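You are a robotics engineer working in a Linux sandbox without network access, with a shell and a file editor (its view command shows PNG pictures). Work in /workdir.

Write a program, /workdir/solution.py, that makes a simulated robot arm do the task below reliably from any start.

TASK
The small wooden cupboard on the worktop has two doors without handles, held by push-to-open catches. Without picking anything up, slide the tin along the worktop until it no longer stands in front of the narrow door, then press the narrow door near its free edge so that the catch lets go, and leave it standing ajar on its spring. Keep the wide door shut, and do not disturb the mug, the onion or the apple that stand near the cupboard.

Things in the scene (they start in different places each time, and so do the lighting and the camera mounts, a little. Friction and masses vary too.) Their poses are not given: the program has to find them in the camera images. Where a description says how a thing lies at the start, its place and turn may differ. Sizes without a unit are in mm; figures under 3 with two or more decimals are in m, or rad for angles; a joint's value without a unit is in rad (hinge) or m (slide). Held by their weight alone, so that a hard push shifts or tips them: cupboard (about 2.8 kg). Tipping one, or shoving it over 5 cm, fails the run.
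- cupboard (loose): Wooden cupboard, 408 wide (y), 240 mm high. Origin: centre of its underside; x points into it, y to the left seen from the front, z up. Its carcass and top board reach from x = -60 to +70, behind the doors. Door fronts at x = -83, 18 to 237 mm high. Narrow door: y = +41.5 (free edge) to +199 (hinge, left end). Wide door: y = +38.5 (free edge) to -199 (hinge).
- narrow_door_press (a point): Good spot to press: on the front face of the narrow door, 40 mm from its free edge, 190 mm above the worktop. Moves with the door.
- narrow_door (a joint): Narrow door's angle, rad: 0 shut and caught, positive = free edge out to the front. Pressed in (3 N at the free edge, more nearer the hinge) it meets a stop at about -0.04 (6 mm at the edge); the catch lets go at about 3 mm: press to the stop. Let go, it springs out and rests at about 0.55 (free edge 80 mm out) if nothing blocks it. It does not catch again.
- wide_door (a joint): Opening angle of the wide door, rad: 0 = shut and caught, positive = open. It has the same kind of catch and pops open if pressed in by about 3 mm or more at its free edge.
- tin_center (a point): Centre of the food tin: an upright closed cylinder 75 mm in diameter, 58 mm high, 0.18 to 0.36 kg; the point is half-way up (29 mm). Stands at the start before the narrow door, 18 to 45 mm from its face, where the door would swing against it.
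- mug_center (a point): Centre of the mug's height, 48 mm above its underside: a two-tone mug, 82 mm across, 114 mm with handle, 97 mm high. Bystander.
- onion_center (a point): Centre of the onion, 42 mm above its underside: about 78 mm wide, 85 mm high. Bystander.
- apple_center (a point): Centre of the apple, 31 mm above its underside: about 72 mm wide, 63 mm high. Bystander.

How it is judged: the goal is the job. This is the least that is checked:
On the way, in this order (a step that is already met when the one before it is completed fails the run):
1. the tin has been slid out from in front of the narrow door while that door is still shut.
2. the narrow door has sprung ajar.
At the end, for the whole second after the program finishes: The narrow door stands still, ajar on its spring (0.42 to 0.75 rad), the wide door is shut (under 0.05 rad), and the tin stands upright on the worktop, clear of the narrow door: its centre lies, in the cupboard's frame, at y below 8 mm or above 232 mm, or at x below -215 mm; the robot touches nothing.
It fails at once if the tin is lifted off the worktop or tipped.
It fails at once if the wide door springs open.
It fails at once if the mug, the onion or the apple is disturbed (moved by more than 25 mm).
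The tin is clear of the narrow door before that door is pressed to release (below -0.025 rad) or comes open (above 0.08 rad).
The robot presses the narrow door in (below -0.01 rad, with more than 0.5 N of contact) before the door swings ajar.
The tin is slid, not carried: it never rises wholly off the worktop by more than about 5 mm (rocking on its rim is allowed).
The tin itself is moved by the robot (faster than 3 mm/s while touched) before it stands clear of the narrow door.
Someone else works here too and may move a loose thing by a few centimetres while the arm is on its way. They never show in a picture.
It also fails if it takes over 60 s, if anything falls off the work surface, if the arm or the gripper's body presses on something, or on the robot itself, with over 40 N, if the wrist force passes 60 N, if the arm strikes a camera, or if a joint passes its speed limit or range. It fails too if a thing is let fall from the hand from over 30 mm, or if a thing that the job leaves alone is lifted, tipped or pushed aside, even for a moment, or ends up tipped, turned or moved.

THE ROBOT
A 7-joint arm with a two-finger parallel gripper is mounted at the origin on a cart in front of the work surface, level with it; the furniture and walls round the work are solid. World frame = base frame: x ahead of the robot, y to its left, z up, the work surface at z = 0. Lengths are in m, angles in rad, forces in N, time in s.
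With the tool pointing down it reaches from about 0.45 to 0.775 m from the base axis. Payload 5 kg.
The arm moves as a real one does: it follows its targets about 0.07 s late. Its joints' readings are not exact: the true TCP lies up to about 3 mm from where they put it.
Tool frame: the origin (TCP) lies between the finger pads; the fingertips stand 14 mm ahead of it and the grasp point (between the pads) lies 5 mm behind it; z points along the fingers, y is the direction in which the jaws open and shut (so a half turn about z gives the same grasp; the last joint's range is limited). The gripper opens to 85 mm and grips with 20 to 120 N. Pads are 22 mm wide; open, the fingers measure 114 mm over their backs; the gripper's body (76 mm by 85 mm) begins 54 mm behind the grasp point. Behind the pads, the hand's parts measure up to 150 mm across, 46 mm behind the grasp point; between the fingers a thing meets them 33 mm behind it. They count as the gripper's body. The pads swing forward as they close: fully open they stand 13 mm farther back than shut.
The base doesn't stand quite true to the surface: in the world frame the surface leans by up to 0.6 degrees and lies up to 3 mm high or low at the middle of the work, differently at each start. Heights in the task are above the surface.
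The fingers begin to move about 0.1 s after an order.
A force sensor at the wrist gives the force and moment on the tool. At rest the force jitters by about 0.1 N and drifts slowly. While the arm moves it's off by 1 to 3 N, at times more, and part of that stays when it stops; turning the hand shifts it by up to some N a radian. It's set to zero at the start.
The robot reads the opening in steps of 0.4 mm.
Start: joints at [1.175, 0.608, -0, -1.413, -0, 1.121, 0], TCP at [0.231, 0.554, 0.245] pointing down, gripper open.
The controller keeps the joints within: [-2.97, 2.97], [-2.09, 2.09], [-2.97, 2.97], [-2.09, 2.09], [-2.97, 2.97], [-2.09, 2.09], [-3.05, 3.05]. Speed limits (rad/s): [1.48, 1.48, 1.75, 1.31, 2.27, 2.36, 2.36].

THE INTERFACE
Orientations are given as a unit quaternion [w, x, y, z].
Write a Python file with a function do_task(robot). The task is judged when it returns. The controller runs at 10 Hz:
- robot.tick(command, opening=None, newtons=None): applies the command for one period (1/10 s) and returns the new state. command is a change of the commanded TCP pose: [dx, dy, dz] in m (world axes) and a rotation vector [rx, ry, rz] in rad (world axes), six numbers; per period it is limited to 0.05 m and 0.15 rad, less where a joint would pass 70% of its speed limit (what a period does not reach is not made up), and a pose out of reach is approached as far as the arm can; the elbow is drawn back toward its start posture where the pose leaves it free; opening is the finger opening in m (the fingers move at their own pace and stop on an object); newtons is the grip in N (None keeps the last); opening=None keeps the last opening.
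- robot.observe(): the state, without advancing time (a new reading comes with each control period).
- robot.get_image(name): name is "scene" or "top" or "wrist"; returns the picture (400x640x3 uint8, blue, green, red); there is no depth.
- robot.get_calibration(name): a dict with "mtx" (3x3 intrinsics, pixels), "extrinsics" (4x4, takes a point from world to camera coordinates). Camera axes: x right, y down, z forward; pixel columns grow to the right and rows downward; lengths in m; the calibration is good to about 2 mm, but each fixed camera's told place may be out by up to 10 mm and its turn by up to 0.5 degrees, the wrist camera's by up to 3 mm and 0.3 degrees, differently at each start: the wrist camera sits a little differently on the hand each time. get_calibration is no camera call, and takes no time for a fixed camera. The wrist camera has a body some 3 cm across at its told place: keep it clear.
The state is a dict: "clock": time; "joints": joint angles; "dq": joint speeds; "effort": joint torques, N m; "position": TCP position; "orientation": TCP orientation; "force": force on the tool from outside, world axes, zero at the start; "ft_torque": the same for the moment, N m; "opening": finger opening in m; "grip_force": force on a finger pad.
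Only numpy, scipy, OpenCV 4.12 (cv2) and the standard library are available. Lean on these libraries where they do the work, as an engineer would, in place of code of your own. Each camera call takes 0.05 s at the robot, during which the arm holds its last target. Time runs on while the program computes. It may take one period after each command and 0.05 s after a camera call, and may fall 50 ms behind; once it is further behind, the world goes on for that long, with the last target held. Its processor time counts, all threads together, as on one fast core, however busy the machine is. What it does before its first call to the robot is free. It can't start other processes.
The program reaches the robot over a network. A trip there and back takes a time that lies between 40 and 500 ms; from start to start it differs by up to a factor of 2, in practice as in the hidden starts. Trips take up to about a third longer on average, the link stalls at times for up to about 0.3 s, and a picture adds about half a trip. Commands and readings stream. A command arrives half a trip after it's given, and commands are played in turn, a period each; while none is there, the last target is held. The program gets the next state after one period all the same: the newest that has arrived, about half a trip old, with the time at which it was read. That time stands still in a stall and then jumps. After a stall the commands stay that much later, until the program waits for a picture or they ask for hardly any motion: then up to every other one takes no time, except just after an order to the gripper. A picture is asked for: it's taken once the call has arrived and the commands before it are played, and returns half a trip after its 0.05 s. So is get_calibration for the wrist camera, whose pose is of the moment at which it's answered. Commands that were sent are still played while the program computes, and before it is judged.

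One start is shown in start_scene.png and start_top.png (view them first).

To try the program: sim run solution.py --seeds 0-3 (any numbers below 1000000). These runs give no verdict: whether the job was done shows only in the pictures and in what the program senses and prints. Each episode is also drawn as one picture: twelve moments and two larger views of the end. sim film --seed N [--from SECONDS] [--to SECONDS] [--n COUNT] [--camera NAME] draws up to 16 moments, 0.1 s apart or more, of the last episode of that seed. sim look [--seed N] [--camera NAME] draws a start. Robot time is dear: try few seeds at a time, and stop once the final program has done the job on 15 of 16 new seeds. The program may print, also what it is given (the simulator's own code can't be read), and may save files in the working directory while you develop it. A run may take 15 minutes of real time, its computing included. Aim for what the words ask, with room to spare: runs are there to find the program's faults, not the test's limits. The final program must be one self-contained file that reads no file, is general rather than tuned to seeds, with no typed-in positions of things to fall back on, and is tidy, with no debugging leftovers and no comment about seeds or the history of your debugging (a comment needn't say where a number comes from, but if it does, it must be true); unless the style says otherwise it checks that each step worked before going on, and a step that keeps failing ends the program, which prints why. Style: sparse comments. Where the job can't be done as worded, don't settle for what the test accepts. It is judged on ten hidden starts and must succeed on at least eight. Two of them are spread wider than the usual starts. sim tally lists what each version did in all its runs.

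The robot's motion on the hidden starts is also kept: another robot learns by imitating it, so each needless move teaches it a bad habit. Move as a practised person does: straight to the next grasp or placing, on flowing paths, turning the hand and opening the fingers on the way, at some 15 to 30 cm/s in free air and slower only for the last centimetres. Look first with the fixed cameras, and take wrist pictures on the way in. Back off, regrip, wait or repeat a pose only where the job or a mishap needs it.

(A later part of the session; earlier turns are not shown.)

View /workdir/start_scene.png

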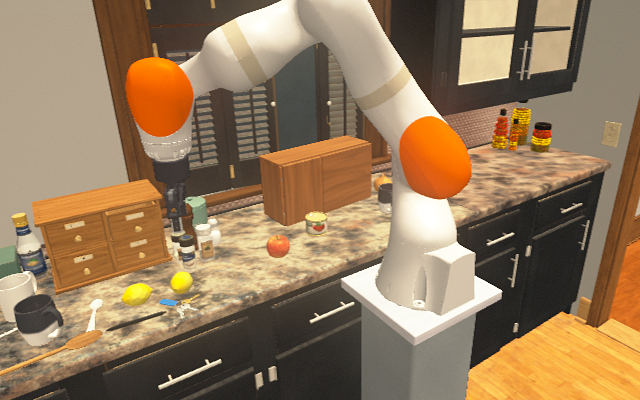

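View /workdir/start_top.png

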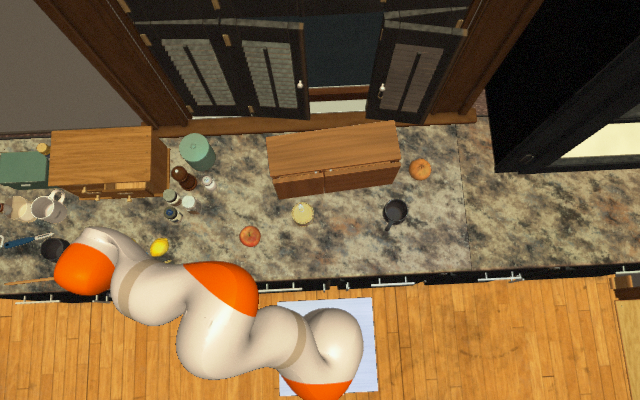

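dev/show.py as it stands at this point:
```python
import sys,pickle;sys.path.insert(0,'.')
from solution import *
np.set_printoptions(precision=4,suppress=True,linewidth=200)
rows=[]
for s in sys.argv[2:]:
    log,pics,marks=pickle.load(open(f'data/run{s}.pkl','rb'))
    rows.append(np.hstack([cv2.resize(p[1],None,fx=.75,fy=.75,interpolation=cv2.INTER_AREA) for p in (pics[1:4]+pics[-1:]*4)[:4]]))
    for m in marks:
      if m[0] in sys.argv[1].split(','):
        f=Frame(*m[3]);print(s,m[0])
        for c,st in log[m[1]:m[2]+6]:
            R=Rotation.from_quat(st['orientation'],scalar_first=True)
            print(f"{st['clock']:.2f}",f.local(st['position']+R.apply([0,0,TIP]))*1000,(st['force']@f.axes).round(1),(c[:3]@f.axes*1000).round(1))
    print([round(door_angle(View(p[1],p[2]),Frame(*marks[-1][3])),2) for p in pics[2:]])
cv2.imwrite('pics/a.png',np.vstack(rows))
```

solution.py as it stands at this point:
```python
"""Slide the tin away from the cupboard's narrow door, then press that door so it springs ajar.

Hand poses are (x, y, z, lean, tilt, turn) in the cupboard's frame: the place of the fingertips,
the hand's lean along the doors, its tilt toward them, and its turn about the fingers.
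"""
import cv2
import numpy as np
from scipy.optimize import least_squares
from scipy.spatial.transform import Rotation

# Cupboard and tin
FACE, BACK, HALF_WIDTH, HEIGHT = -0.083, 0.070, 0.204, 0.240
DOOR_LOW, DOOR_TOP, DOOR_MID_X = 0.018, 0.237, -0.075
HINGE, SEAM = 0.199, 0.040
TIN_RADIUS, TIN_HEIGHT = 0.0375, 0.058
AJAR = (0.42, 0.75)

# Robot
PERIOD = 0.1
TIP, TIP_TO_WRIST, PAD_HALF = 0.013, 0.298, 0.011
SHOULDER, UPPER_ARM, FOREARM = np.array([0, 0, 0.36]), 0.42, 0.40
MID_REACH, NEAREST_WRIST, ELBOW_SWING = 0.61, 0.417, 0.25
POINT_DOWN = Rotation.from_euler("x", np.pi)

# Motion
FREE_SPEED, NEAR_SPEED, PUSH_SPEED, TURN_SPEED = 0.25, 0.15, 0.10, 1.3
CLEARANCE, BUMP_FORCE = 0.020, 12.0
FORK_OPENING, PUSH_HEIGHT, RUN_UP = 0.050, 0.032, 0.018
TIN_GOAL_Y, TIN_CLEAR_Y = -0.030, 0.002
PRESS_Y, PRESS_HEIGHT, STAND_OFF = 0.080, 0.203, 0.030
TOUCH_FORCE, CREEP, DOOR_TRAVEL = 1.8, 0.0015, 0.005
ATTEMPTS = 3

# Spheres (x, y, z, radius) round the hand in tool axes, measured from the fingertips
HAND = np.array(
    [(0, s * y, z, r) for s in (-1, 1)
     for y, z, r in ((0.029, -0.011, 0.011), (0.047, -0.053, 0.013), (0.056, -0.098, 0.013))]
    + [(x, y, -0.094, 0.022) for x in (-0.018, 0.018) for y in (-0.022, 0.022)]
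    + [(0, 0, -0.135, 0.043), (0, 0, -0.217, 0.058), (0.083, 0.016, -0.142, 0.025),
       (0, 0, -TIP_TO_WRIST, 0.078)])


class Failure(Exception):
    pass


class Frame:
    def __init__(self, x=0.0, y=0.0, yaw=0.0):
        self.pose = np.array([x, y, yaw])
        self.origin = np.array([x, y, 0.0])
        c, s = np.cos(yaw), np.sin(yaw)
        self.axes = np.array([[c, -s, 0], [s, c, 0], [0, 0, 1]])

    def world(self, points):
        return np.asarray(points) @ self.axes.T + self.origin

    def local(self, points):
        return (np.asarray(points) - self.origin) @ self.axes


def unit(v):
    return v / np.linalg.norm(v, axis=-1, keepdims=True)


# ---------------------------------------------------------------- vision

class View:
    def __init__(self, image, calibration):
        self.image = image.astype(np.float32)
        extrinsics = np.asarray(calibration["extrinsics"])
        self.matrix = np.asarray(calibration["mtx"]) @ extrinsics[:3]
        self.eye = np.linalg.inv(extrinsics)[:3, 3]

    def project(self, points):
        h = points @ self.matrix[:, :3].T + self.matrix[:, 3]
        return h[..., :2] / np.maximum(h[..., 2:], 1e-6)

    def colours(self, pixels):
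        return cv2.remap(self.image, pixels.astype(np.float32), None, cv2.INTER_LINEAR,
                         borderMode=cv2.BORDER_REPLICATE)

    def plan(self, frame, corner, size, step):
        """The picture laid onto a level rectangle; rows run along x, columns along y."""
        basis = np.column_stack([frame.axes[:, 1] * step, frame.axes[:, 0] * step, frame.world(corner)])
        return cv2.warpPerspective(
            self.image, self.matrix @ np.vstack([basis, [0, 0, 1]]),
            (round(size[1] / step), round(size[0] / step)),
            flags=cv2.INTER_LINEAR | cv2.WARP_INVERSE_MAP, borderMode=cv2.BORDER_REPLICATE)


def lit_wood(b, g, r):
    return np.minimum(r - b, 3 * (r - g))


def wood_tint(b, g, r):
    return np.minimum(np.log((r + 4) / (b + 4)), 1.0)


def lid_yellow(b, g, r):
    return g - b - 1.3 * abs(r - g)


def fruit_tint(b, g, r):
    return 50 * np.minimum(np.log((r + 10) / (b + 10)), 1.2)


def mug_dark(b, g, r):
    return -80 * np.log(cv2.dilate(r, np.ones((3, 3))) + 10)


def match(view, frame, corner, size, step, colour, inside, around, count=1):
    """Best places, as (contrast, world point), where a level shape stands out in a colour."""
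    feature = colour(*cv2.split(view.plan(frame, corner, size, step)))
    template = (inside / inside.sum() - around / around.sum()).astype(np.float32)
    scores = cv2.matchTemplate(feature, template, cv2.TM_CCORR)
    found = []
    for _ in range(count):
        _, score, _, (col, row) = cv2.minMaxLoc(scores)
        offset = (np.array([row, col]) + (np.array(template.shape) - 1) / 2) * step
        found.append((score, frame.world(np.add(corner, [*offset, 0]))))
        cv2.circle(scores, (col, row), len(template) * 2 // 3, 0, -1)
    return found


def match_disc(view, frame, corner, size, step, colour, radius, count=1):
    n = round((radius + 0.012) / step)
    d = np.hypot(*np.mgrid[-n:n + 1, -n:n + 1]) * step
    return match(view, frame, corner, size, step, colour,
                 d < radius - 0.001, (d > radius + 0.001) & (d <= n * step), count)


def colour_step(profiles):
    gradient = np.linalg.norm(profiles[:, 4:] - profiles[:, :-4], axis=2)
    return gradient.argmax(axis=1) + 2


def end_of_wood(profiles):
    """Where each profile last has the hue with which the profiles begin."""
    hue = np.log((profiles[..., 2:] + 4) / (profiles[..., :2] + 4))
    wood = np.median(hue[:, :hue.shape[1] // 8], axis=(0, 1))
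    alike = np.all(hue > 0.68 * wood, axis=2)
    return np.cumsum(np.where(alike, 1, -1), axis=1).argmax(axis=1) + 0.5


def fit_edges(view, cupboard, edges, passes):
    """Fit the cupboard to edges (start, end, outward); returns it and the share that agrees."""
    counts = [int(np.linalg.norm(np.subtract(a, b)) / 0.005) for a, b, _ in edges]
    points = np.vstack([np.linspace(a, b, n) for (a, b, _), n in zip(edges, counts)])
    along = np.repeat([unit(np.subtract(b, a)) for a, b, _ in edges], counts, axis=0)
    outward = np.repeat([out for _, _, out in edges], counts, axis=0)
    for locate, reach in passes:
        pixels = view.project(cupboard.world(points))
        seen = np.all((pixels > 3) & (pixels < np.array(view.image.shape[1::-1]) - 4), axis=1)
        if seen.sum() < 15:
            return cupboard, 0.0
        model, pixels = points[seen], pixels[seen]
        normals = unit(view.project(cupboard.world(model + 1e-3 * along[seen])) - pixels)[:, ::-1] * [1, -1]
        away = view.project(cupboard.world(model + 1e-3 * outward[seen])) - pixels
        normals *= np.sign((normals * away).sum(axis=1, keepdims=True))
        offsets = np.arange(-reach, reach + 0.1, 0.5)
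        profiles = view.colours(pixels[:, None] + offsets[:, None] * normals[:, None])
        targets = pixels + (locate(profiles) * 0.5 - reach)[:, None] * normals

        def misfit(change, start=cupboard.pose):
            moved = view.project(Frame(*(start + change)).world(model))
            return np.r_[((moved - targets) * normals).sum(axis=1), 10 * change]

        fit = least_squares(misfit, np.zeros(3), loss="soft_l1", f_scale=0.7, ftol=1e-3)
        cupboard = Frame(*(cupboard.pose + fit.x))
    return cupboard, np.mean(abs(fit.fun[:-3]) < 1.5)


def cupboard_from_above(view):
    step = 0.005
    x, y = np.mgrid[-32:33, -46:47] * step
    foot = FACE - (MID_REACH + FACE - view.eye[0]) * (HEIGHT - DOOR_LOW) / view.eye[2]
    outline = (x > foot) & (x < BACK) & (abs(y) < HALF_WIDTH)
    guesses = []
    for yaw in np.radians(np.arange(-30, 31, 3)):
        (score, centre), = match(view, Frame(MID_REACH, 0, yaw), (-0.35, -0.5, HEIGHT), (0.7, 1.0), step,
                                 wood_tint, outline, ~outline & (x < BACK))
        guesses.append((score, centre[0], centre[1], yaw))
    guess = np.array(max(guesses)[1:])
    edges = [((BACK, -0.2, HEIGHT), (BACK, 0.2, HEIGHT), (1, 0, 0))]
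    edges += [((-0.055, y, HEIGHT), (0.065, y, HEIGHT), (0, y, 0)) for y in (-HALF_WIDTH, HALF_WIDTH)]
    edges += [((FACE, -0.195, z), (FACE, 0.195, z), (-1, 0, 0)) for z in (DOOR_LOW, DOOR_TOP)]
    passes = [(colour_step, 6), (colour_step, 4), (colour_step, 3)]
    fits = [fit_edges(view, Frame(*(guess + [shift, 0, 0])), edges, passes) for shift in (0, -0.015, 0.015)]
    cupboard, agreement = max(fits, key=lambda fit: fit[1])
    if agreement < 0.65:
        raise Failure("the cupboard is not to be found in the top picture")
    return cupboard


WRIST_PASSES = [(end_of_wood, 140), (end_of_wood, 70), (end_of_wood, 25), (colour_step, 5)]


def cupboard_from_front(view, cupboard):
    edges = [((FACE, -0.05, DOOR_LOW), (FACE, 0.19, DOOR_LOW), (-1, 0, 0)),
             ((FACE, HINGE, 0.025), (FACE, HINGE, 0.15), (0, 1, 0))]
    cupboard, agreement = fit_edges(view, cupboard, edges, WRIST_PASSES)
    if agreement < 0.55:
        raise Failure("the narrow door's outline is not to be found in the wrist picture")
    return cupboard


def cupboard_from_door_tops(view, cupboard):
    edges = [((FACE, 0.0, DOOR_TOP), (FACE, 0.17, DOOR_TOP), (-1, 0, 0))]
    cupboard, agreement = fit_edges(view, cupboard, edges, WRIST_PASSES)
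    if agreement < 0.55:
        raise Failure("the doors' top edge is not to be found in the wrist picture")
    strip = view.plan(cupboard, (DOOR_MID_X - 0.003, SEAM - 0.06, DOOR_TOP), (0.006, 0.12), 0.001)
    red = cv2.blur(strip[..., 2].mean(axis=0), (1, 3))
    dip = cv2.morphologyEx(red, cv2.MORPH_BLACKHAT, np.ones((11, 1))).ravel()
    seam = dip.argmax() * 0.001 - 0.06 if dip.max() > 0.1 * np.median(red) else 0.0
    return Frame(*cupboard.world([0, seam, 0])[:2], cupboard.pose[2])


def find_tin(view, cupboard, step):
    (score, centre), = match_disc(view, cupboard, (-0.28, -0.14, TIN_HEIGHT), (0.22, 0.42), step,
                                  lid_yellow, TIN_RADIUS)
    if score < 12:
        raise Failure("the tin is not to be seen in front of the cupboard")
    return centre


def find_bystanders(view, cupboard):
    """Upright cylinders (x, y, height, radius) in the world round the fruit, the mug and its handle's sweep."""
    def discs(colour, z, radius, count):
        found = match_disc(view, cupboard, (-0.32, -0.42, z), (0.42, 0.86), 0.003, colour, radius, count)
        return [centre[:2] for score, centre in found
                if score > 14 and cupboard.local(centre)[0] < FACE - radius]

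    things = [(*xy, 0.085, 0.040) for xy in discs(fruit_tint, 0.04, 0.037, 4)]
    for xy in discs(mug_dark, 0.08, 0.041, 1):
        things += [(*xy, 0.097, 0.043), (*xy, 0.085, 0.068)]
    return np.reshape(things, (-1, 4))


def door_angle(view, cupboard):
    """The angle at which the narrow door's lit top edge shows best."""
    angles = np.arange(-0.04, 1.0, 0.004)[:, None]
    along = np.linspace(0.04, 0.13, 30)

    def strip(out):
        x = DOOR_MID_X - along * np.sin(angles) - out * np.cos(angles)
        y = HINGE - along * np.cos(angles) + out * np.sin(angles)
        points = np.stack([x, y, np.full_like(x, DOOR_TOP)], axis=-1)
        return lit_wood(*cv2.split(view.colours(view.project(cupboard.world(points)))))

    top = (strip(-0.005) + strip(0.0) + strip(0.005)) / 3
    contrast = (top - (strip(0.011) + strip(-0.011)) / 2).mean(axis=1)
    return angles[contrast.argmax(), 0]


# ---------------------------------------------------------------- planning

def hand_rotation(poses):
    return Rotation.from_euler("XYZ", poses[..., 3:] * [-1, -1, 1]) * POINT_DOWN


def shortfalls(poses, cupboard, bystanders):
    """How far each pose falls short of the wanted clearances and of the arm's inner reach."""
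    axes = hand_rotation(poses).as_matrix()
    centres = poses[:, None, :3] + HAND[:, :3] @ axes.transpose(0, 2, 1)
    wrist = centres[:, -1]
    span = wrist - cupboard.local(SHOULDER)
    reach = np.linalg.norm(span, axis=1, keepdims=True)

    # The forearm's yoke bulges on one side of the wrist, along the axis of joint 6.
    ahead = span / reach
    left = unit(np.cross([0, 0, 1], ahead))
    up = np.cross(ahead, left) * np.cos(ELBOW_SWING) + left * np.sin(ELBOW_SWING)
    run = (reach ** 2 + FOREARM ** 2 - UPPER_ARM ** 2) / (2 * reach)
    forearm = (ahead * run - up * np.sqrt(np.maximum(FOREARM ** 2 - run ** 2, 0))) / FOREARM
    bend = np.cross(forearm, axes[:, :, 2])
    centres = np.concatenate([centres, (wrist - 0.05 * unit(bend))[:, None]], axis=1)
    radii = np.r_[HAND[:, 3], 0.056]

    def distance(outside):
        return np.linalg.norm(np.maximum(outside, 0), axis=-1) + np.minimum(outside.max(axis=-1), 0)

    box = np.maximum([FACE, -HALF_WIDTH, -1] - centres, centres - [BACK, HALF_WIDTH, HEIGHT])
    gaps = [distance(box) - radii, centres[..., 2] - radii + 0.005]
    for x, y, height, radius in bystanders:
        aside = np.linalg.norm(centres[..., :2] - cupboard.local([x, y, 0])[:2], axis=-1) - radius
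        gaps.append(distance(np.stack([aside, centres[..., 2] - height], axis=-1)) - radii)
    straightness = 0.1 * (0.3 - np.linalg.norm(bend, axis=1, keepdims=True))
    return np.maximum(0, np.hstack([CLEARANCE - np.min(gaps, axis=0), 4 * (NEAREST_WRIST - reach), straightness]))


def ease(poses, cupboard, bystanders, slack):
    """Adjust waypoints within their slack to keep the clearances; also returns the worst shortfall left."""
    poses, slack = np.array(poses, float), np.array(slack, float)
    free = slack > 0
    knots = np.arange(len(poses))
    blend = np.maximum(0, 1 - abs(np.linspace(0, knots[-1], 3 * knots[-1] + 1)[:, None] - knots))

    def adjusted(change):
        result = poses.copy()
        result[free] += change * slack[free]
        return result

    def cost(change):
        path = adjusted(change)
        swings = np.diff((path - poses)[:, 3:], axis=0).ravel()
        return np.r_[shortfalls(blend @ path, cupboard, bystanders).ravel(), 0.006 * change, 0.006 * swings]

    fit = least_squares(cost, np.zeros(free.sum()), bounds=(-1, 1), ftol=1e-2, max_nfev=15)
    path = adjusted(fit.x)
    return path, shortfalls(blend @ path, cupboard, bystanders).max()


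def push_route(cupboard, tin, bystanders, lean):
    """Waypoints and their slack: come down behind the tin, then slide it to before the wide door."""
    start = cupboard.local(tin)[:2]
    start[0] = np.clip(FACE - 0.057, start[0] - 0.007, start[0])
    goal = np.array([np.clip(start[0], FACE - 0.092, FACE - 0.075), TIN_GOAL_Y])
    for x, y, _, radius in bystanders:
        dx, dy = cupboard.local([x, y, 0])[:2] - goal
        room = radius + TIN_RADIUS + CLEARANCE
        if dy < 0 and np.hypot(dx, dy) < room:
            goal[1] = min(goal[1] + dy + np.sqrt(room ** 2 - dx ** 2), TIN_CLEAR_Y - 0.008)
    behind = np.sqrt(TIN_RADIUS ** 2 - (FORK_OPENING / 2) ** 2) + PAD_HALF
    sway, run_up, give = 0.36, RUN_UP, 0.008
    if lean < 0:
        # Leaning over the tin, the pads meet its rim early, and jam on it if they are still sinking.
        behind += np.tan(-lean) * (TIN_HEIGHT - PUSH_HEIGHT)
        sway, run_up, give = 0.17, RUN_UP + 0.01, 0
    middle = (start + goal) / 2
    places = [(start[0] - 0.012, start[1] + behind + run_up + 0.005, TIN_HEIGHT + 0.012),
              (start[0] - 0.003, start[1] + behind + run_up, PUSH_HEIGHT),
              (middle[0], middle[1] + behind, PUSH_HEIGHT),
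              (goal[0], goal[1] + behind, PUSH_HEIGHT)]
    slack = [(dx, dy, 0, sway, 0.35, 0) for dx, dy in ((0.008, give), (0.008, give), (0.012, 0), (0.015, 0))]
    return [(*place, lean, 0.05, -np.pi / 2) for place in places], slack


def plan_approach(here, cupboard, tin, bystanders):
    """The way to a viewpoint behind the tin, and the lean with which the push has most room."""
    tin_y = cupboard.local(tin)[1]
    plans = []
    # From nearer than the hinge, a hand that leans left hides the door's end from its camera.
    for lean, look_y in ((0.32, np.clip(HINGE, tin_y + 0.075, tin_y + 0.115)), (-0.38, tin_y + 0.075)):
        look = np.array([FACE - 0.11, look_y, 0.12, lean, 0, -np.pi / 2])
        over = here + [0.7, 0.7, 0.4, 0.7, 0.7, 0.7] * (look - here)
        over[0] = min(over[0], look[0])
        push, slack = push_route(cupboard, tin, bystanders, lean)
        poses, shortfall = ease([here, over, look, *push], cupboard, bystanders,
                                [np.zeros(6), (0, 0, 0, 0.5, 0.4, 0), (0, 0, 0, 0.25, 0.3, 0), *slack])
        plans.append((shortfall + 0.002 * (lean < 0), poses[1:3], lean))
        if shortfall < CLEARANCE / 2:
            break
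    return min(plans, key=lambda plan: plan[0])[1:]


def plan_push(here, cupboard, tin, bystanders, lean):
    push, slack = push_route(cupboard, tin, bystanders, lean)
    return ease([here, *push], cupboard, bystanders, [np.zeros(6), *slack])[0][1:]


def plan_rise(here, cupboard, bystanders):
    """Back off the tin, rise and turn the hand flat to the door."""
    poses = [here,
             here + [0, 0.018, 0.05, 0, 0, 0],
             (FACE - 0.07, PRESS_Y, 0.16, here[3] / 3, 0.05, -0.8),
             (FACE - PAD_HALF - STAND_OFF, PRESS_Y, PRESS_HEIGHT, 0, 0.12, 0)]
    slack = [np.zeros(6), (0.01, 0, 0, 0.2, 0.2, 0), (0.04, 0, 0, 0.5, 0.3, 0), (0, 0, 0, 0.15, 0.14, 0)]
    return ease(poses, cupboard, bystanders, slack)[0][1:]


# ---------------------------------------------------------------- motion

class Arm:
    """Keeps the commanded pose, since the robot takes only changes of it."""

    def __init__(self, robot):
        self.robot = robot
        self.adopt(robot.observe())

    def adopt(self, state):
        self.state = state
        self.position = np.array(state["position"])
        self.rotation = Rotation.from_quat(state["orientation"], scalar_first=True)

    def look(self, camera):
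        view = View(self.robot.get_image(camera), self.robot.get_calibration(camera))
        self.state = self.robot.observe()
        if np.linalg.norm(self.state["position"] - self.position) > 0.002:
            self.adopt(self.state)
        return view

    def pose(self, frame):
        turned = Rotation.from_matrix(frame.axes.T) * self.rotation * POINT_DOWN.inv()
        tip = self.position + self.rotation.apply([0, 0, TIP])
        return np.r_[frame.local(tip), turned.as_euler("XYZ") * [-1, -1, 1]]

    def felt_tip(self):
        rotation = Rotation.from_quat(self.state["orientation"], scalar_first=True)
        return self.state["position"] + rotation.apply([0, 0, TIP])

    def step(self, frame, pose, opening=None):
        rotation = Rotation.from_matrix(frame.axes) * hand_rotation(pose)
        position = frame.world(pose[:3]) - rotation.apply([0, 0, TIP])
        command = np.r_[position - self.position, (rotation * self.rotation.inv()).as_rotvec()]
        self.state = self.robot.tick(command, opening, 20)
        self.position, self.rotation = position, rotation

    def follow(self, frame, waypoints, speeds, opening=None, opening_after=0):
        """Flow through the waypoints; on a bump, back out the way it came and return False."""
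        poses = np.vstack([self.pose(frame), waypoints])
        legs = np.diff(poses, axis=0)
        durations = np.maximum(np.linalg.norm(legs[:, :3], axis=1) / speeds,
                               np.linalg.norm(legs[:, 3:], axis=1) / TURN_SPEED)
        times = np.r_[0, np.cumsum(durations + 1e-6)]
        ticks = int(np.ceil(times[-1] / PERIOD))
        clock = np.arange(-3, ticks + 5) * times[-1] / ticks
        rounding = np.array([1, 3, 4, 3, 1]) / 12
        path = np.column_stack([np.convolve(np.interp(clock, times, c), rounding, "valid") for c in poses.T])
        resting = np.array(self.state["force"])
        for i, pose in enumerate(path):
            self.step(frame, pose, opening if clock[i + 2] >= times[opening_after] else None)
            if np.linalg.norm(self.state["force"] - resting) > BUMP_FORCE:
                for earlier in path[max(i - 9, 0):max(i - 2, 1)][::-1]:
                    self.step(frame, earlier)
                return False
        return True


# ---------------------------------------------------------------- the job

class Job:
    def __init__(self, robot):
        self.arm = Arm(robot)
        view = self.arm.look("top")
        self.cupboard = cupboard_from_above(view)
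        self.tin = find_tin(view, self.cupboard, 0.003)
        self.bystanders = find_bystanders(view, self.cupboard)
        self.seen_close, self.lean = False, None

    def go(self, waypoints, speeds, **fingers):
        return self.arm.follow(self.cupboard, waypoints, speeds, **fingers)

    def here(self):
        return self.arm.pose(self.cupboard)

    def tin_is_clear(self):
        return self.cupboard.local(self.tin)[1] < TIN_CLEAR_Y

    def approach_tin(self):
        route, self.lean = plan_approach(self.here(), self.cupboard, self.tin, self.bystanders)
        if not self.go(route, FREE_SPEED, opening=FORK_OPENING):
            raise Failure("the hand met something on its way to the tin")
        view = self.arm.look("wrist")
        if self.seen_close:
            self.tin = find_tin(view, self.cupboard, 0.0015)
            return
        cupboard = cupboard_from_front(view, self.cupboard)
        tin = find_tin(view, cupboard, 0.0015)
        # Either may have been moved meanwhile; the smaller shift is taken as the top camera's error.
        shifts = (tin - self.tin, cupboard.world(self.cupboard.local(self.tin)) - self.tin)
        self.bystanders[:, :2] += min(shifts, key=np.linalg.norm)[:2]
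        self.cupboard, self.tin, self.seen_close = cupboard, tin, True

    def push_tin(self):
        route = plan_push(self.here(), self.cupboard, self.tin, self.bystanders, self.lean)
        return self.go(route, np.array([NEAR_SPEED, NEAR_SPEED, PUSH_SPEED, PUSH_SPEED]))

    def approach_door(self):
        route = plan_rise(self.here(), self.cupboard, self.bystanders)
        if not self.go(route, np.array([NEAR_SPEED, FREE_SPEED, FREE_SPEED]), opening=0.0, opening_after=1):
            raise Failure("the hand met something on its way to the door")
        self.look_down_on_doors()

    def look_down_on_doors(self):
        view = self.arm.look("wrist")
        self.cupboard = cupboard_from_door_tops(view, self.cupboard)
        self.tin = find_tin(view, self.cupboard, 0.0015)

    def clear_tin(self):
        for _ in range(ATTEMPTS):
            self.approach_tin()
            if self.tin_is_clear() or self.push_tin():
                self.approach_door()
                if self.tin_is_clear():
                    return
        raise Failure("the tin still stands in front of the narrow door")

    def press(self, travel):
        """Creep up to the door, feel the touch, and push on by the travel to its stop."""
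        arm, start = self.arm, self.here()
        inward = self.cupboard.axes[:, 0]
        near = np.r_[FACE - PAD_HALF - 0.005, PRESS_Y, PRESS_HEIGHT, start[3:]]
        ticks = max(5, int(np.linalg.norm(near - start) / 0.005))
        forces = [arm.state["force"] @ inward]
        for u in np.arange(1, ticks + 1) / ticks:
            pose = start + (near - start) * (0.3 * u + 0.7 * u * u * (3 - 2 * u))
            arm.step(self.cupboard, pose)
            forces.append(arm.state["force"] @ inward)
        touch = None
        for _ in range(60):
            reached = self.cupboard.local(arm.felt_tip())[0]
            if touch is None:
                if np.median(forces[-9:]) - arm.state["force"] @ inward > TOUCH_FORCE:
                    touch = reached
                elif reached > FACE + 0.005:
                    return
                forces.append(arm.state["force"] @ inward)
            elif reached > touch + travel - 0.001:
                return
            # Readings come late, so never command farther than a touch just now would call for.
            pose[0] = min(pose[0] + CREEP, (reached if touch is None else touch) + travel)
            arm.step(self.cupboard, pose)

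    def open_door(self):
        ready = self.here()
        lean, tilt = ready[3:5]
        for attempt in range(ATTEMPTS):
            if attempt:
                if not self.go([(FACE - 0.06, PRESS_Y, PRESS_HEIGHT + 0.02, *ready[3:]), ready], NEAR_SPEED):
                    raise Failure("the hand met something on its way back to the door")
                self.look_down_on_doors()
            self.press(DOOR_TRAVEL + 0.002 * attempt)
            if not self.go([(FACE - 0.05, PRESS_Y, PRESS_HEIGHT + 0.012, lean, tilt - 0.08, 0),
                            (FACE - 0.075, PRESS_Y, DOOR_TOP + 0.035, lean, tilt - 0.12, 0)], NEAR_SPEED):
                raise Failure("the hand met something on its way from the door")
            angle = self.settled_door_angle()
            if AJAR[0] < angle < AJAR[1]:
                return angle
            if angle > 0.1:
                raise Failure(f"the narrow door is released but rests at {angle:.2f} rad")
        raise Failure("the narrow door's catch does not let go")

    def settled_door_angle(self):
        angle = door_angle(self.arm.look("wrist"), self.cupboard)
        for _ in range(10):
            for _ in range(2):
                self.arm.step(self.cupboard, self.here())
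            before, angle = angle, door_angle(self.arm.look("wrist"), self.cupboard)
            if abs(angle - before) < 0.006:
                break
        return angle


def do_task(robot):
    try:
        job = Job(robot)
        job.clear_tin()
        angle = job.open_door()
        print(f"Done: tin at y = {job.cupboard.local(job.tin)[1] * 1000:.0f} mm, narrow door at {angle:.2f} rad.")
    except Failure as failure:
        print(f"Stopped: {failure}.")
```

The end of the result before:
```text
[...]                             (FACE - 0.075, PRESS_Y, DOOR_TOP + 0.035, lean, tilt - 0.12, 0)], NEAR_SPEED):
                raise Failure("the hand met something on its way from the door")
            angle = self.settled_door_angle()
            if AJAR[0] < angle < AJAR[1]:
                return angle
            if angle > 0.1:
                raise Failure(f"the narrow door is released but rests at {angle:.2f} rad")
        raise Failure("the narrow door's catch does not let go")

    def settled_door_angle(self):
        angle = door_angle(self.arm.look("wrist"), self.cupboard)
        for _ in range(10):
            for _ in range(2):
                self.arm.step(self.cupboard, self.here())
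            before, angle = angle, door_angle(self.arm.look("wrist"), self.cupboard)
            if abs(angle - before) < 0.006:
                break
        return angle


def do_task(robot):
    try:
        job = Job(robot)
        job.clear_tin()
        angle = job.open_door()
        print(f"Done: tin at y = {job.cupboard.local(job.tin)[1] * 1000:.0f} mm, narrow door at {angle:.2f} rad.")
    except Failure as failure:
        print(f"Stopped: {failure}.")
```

```bash
cd /workdir; python3 - <<'E'
s=open('solution.py').read()
def rep(a,b):
    global s
    assert a in s,a
    s=s.replace(a,b)
rep("    # From nearer than the hinge, a hand that leans left hides the door's end from its camera.\n","    # Leaning left, the hand hides the door's hinge edge from its camera unless it stands about abreast of it.\n")
rep('''> 0.002:
            self.adopt(self.state)
''','''> 0.002:
            self.robot.tick(np.zeros(6))
            self.adopt(self.robot.tick(np.zeros(6)))
''')
rep("    foot = FACE","    # Seen from the camera, the doors' faces extend the top's outline toward the robot.\n    foot = FACE")
rep("# Spheres (x, y, z, radius) round the hand in tool axes, measured from the fingertips","# Spheres (x, y, z, radius) in tool axes from the fingertips: fingers, body, flange, camera, wrist")
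open('solution.py','w').write(s)
E
sim run solution.py --seeds 1000-1007 | grep -v printed
```

```text
seed 1000: ran (12.77 s, 0.12 s of it while the program computed)
  peaks (forces smoothed over 0.04 s; joint_speed as a share of its limit): {'wrist_N': 7.78, 'joint_speed': 0.61}
    Done: tin at y = -28 mm, narrow door at 0.53 rad.
seed 1001: ran (12.71 s, 0.1 s of it while the program computed)
  peaks (forces smoothed over 0.04 s; joint_speed as a share of its limit): {'wrist_N': 7.04, 'joint_speed': 0.62}
    Done: tin at y = -26 mm, narrow door at 0.55 rad.
seed 1002: ran (12.52 s, 0.2 s of it while the program computed)
  peaks (forces smoothed over 0.04 s; joint_speed as a share of its limit): {'wrist_N': 5.28, 'joint_speed': 0.63}
    Done: tin at y = -28 mm, narrow door at 0.53 rad.
seed 1003: ran (12.57 s, 0.18 s of it while the program computed)
  peaks (forces smoothed over 0.04 s; joint_speed as a share of its limit): {'wrist_N': 5.34, 'joint_speed': 0.65}
    Done: tin at y = -23 mm, narrow door at 0.53 rad.
seed 1004: ran (13.17 s, 0.17 s of it while the program computed)
  peaks (forces smoothed over 0.04 s; joint_speed as a share of its limit): {'wrist_N': 6.03, 'joint_speed': 0.61}
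    Done: tin at y = -23 mm, narrow door at 0.54 rad.
seed 1005: ran (12.91 s, 0.1 s of it while the program computed)
  peaks (forces smoothed over 0.04 s; joint_speed as a share of its limit): {'wrist_N': 6.37, 'joint_speed': 0.6}
    Done: tin at y = -29 mm, narrow door at 0.54 rad.
seed 1006: ran (12.09 s, 0.15 s of it while the program computed)
  peaks (forces smoothed over 0.04 s; joint_speed as a share of its limit): {'wrist_N': 6.51, 'joint_speed': 0.61}
    Done: tin at y = -28 mm, narrow door at 0.53 rad.
seed 1007: ran (12.95 s, 0.17 s of it while the program computed)
  peaks (forces smoothed over 0.04 s; joint_speed as a share of its limit): {'wrist_N': 6.53, 'joint_speed': 0.62}
    Done: tin at y = -26 mm, narrow door at 0.55 rad.
seed 1000 drawn, picture: /workdir/pics/film_40_1000.png
seed 1001 drawn, picture: /workdir/pics/film_40_1001.png
seed 1002 drawn, picture: /workdir/pics/film_40_1002.png
seed 1003 drawn, picture: /workdir/pics/film_40_1003.png
seed 1004 drawn, picture: /workdir/pics/film_40_1004.png
seed 1005 drawn, picture: /workdir/pics/film_40_1005.png
seed 1006 drawn, picture: /workdir/pics/film_40_1006.png
seed 1007 drawn, picture: /workdir/pics/film_40_1007.png
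8 run
```

```bash
cd /workdir; cat > dev/chk.py <<'E'
import subprocess,sys,glob,cv2,numpy as np
rows=[]
for s in sys.argv[1:]:
    def film(cam):
        p=subprocess.run(f'sim film --seed {s} --n 2 --camera {cam}',shell=True,capture_output=True,text=True).stdout.split()[-1];return cv2.imread(p)
    t=film('top');h,w=t.shape[:2];a,b=t[:,:w//2],t[:,w//2:]
    c=lambda im:cv2.resize(im[int(h*.25):int(h*.72),int(w/2*.2):int(w/2*.85)],(440,240),interpolation=cv2.INTER_CUBIC)
    sheet=cv2.imread(sorted(glob.glob(f'pics/film_*_{s}.png'))[-1]);wr=cv2.resize(sheet[675:,:600],(320,240),interpolation=cv2.INTER_AREA)
    cv2.putText(wr,s,(5,235),0,.6,(0,255,0),2)
    rows.append(np.hstack([np.clip(c(cv2.absdiff(a,b)).astype(int)*3+c(a)//3,0,255).astype(np.uint8),wr]))
cv2.imwrite('pics/a.png',np.vstack([np.hstack(rows[i:i+2]) for i in range(0,len(rows),2)]))
E
python3 dev/chk.py $(seq 1000 1007)
```

View /workdir/pics/a.png

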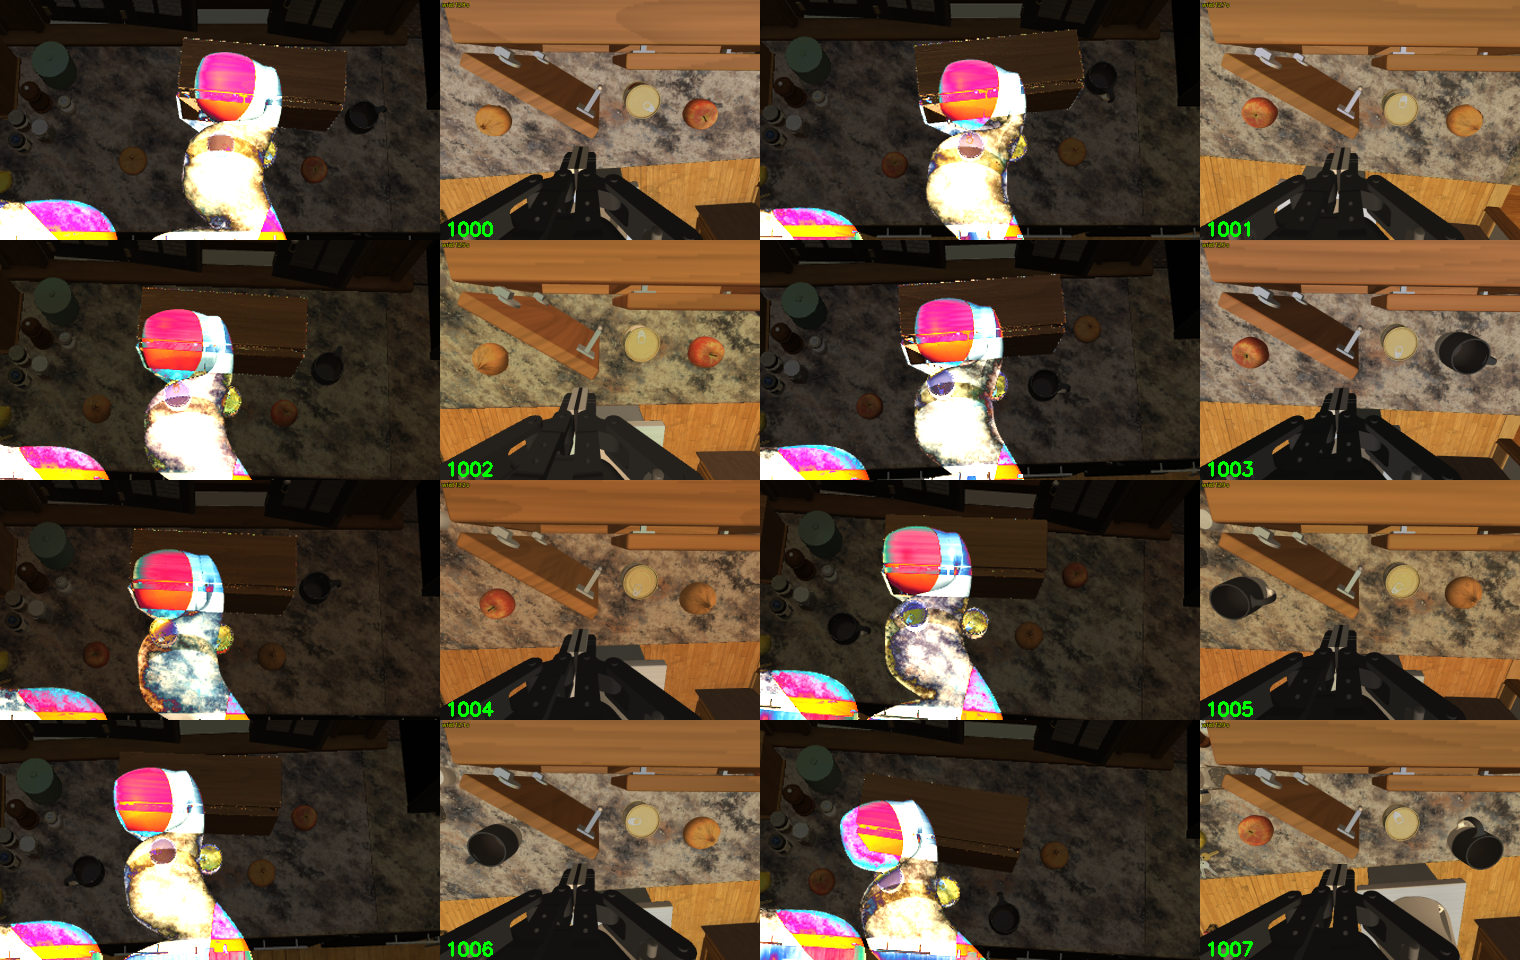

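```bash
cd /workdir; sim run solution.py --seeds 1008-1015 | grep -v -E "printed|drawn"; python3 dev/chk.py $(seq 1008 1015); sim tally
```

View /workdir/pics/a.png

```text
seed 1008: ran (12.95 s, 0.2 s of it while the program computed)
  peaks (forces smoothed over 0.04 s; joint_speed as a share of its limit): {'wrist_N': 5.91, 'joint_speed': 0.64}
    Done: tin at y = -25 mm, narrow door at 0.55 rad.
seed 1009: ran (12.25 s, 0.1 s of it while the program computed)
  peaks (forces smoothed over 0.04 s; joint_speed as a share of its limit): {'wrist_N': 6.72, 'joint_speed': 0.6}
    Done: tin at y = -25 mm, narrow door at 0.54 rad.
seed 1010: ran (12.67 s, 0.22 s of it while the program computed)
  peaks (forces smoothed over 0.04 s; joint_speed as a share of its limit): {'wrist_N': 5.48, 'joint_speed': 0.7}
    Done: tin at y = -25 mm, narrow door at 0.54 rad.
seed 1011: ran (12.27 s, 0.05 s of it while the program computed)
  peaks (forces smoothed over 0.04 s; joint_speed as a share of its limit): {'wrist_N': 5.58, 'joint_speed': 0.63}
    Done: tin at y = -27 mm, narrow door at 0.53 rad.
seed 1012: ran (12.74 s, 0.16 s of it while the program computed)
  peaks (forces smoothed over 0.04 s; joint_speed as a share of its limit): {'wrist_N': 6.81, 'joint_speed': 0.59}
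    Done: tin at y = -28 mm, narrow door at 0.56 rad.
seed 1013: ran (12.21 s, 0.08 s of it while the program computed)
  peaks (forces smoothed over 0.04 s; joint_speed as a share of its limit): {'wrist_N': 5.39, 'joint_speed': 0.6}
    Done: tin at y = -26 mm, narrow door at 0.53 rad.
seed 1014: ran (12.56 s, 0.22 s of it while the program computed)
  peaks (forces smoothed over 0.04 s; joint_speed as a share of its limit): {'wrist_N': 7.4, 'joint_speed': 0.5}
    Done: tin at y = -31 mm, narrow door at 0.53 rad.
seed 1015: ran (12.65 s, 0.08 s of it while the program computed)
  peaks (forces smoothed over 0.04 s; joint_speed as a share of its limit): {'wrist_N': 7.12, 'joint_speed': 0.6}
    Done: tin at y = -25 mm, narrow door at 0.55 rad.
8 run
version 1, dev/grab.py: 2 runs, on seeds 0-1; peak wrist force 0 N, highest fall 0 mm, largest shift of a thing to be left alone 0 mm
version 2, dev/grab.py: 10 runs, on seeds 2-11; peak wrist force 0 N, highest fall 0 mm, largest shift of a thing to be left alone 0 mm
version 3, dev/exp1.py: 2 runs, on seeds 4-5; peak wrist force 1 N, highest fall 0 mm, largest shift of a thing to be left alone 0 mm
version 4, dev/logged.py: 2 runs, on seeds 0-1; peak wrist force 8 N, highest fall 0 mm, largest shift of a thing to be left alone 0 mm
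version 5, dev/logged.py: 6 runs, on seeds 2-3,113,132,138,142; peak wrist force 56 N, highest fall 0 mm, largest shift of a thing to be left alone 0 mm
version 6, dev/logged.py: 6 runs, on seeds 6-8,129,138,142; peak wrist force 8 N, highest fall 0 mm, largest shift of a thing to be left alone 0 mm
version 7, dev/logged.py: 4 runs, on seeds 4-5,9-10; peak wrist force 8 N, highest fall 0 mm, largest shift of a thing to be left alone 0 mm
version 8, solution.py as it stands: 16 runs, on seeds 1000-1015; peak wrist force 8 N, highest fall 0 mm, largest shift of a thing to be left alone 0 mm
```

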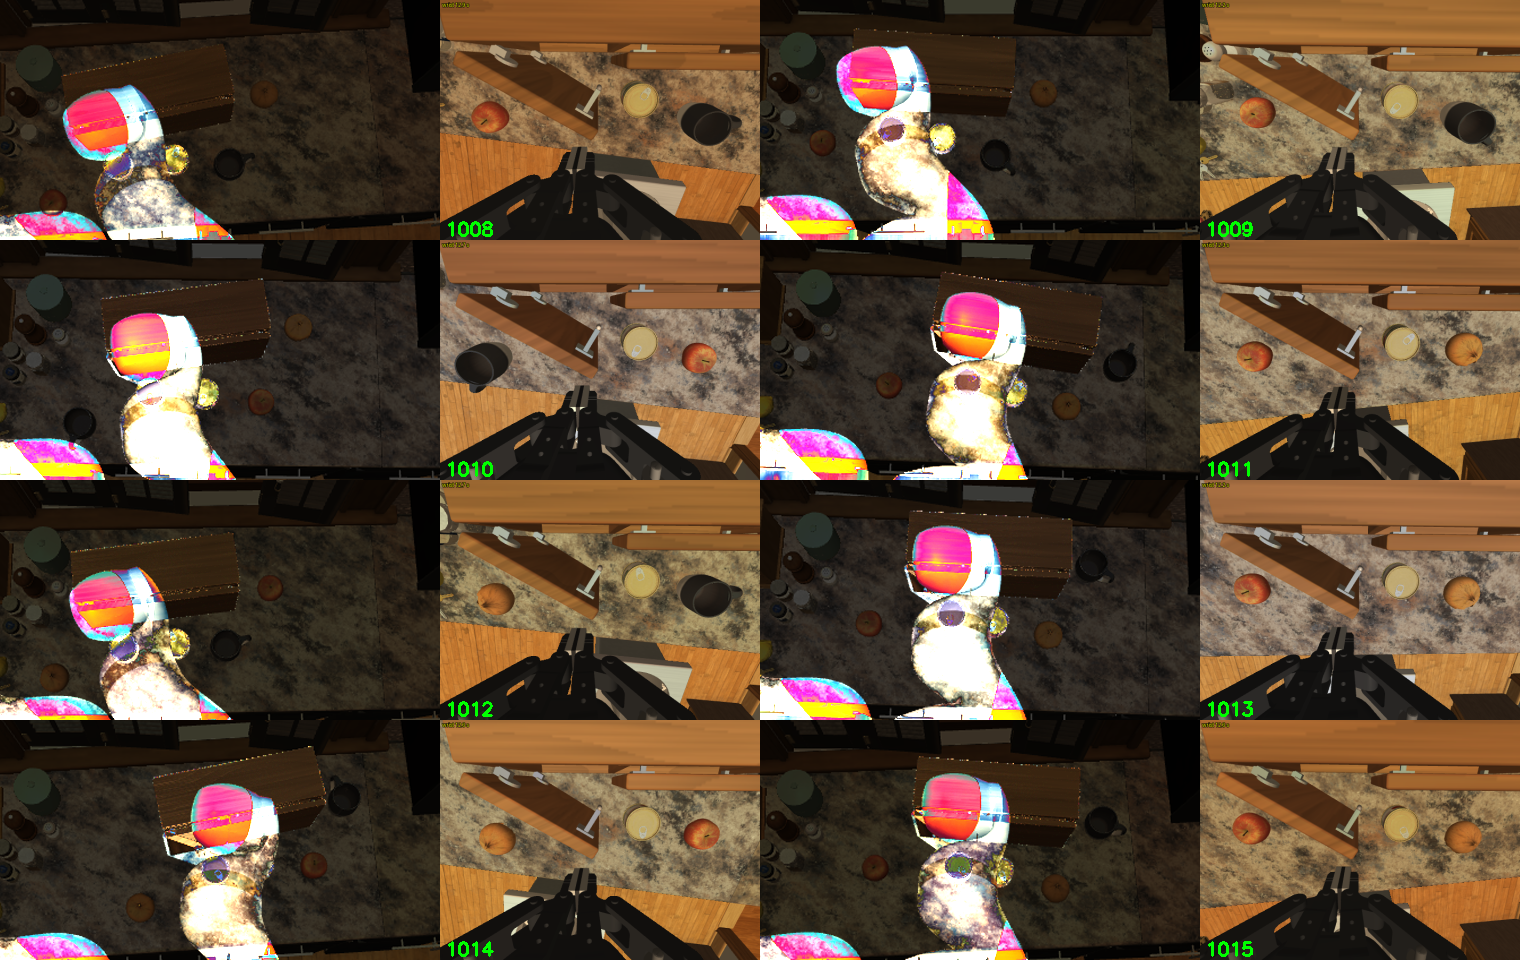

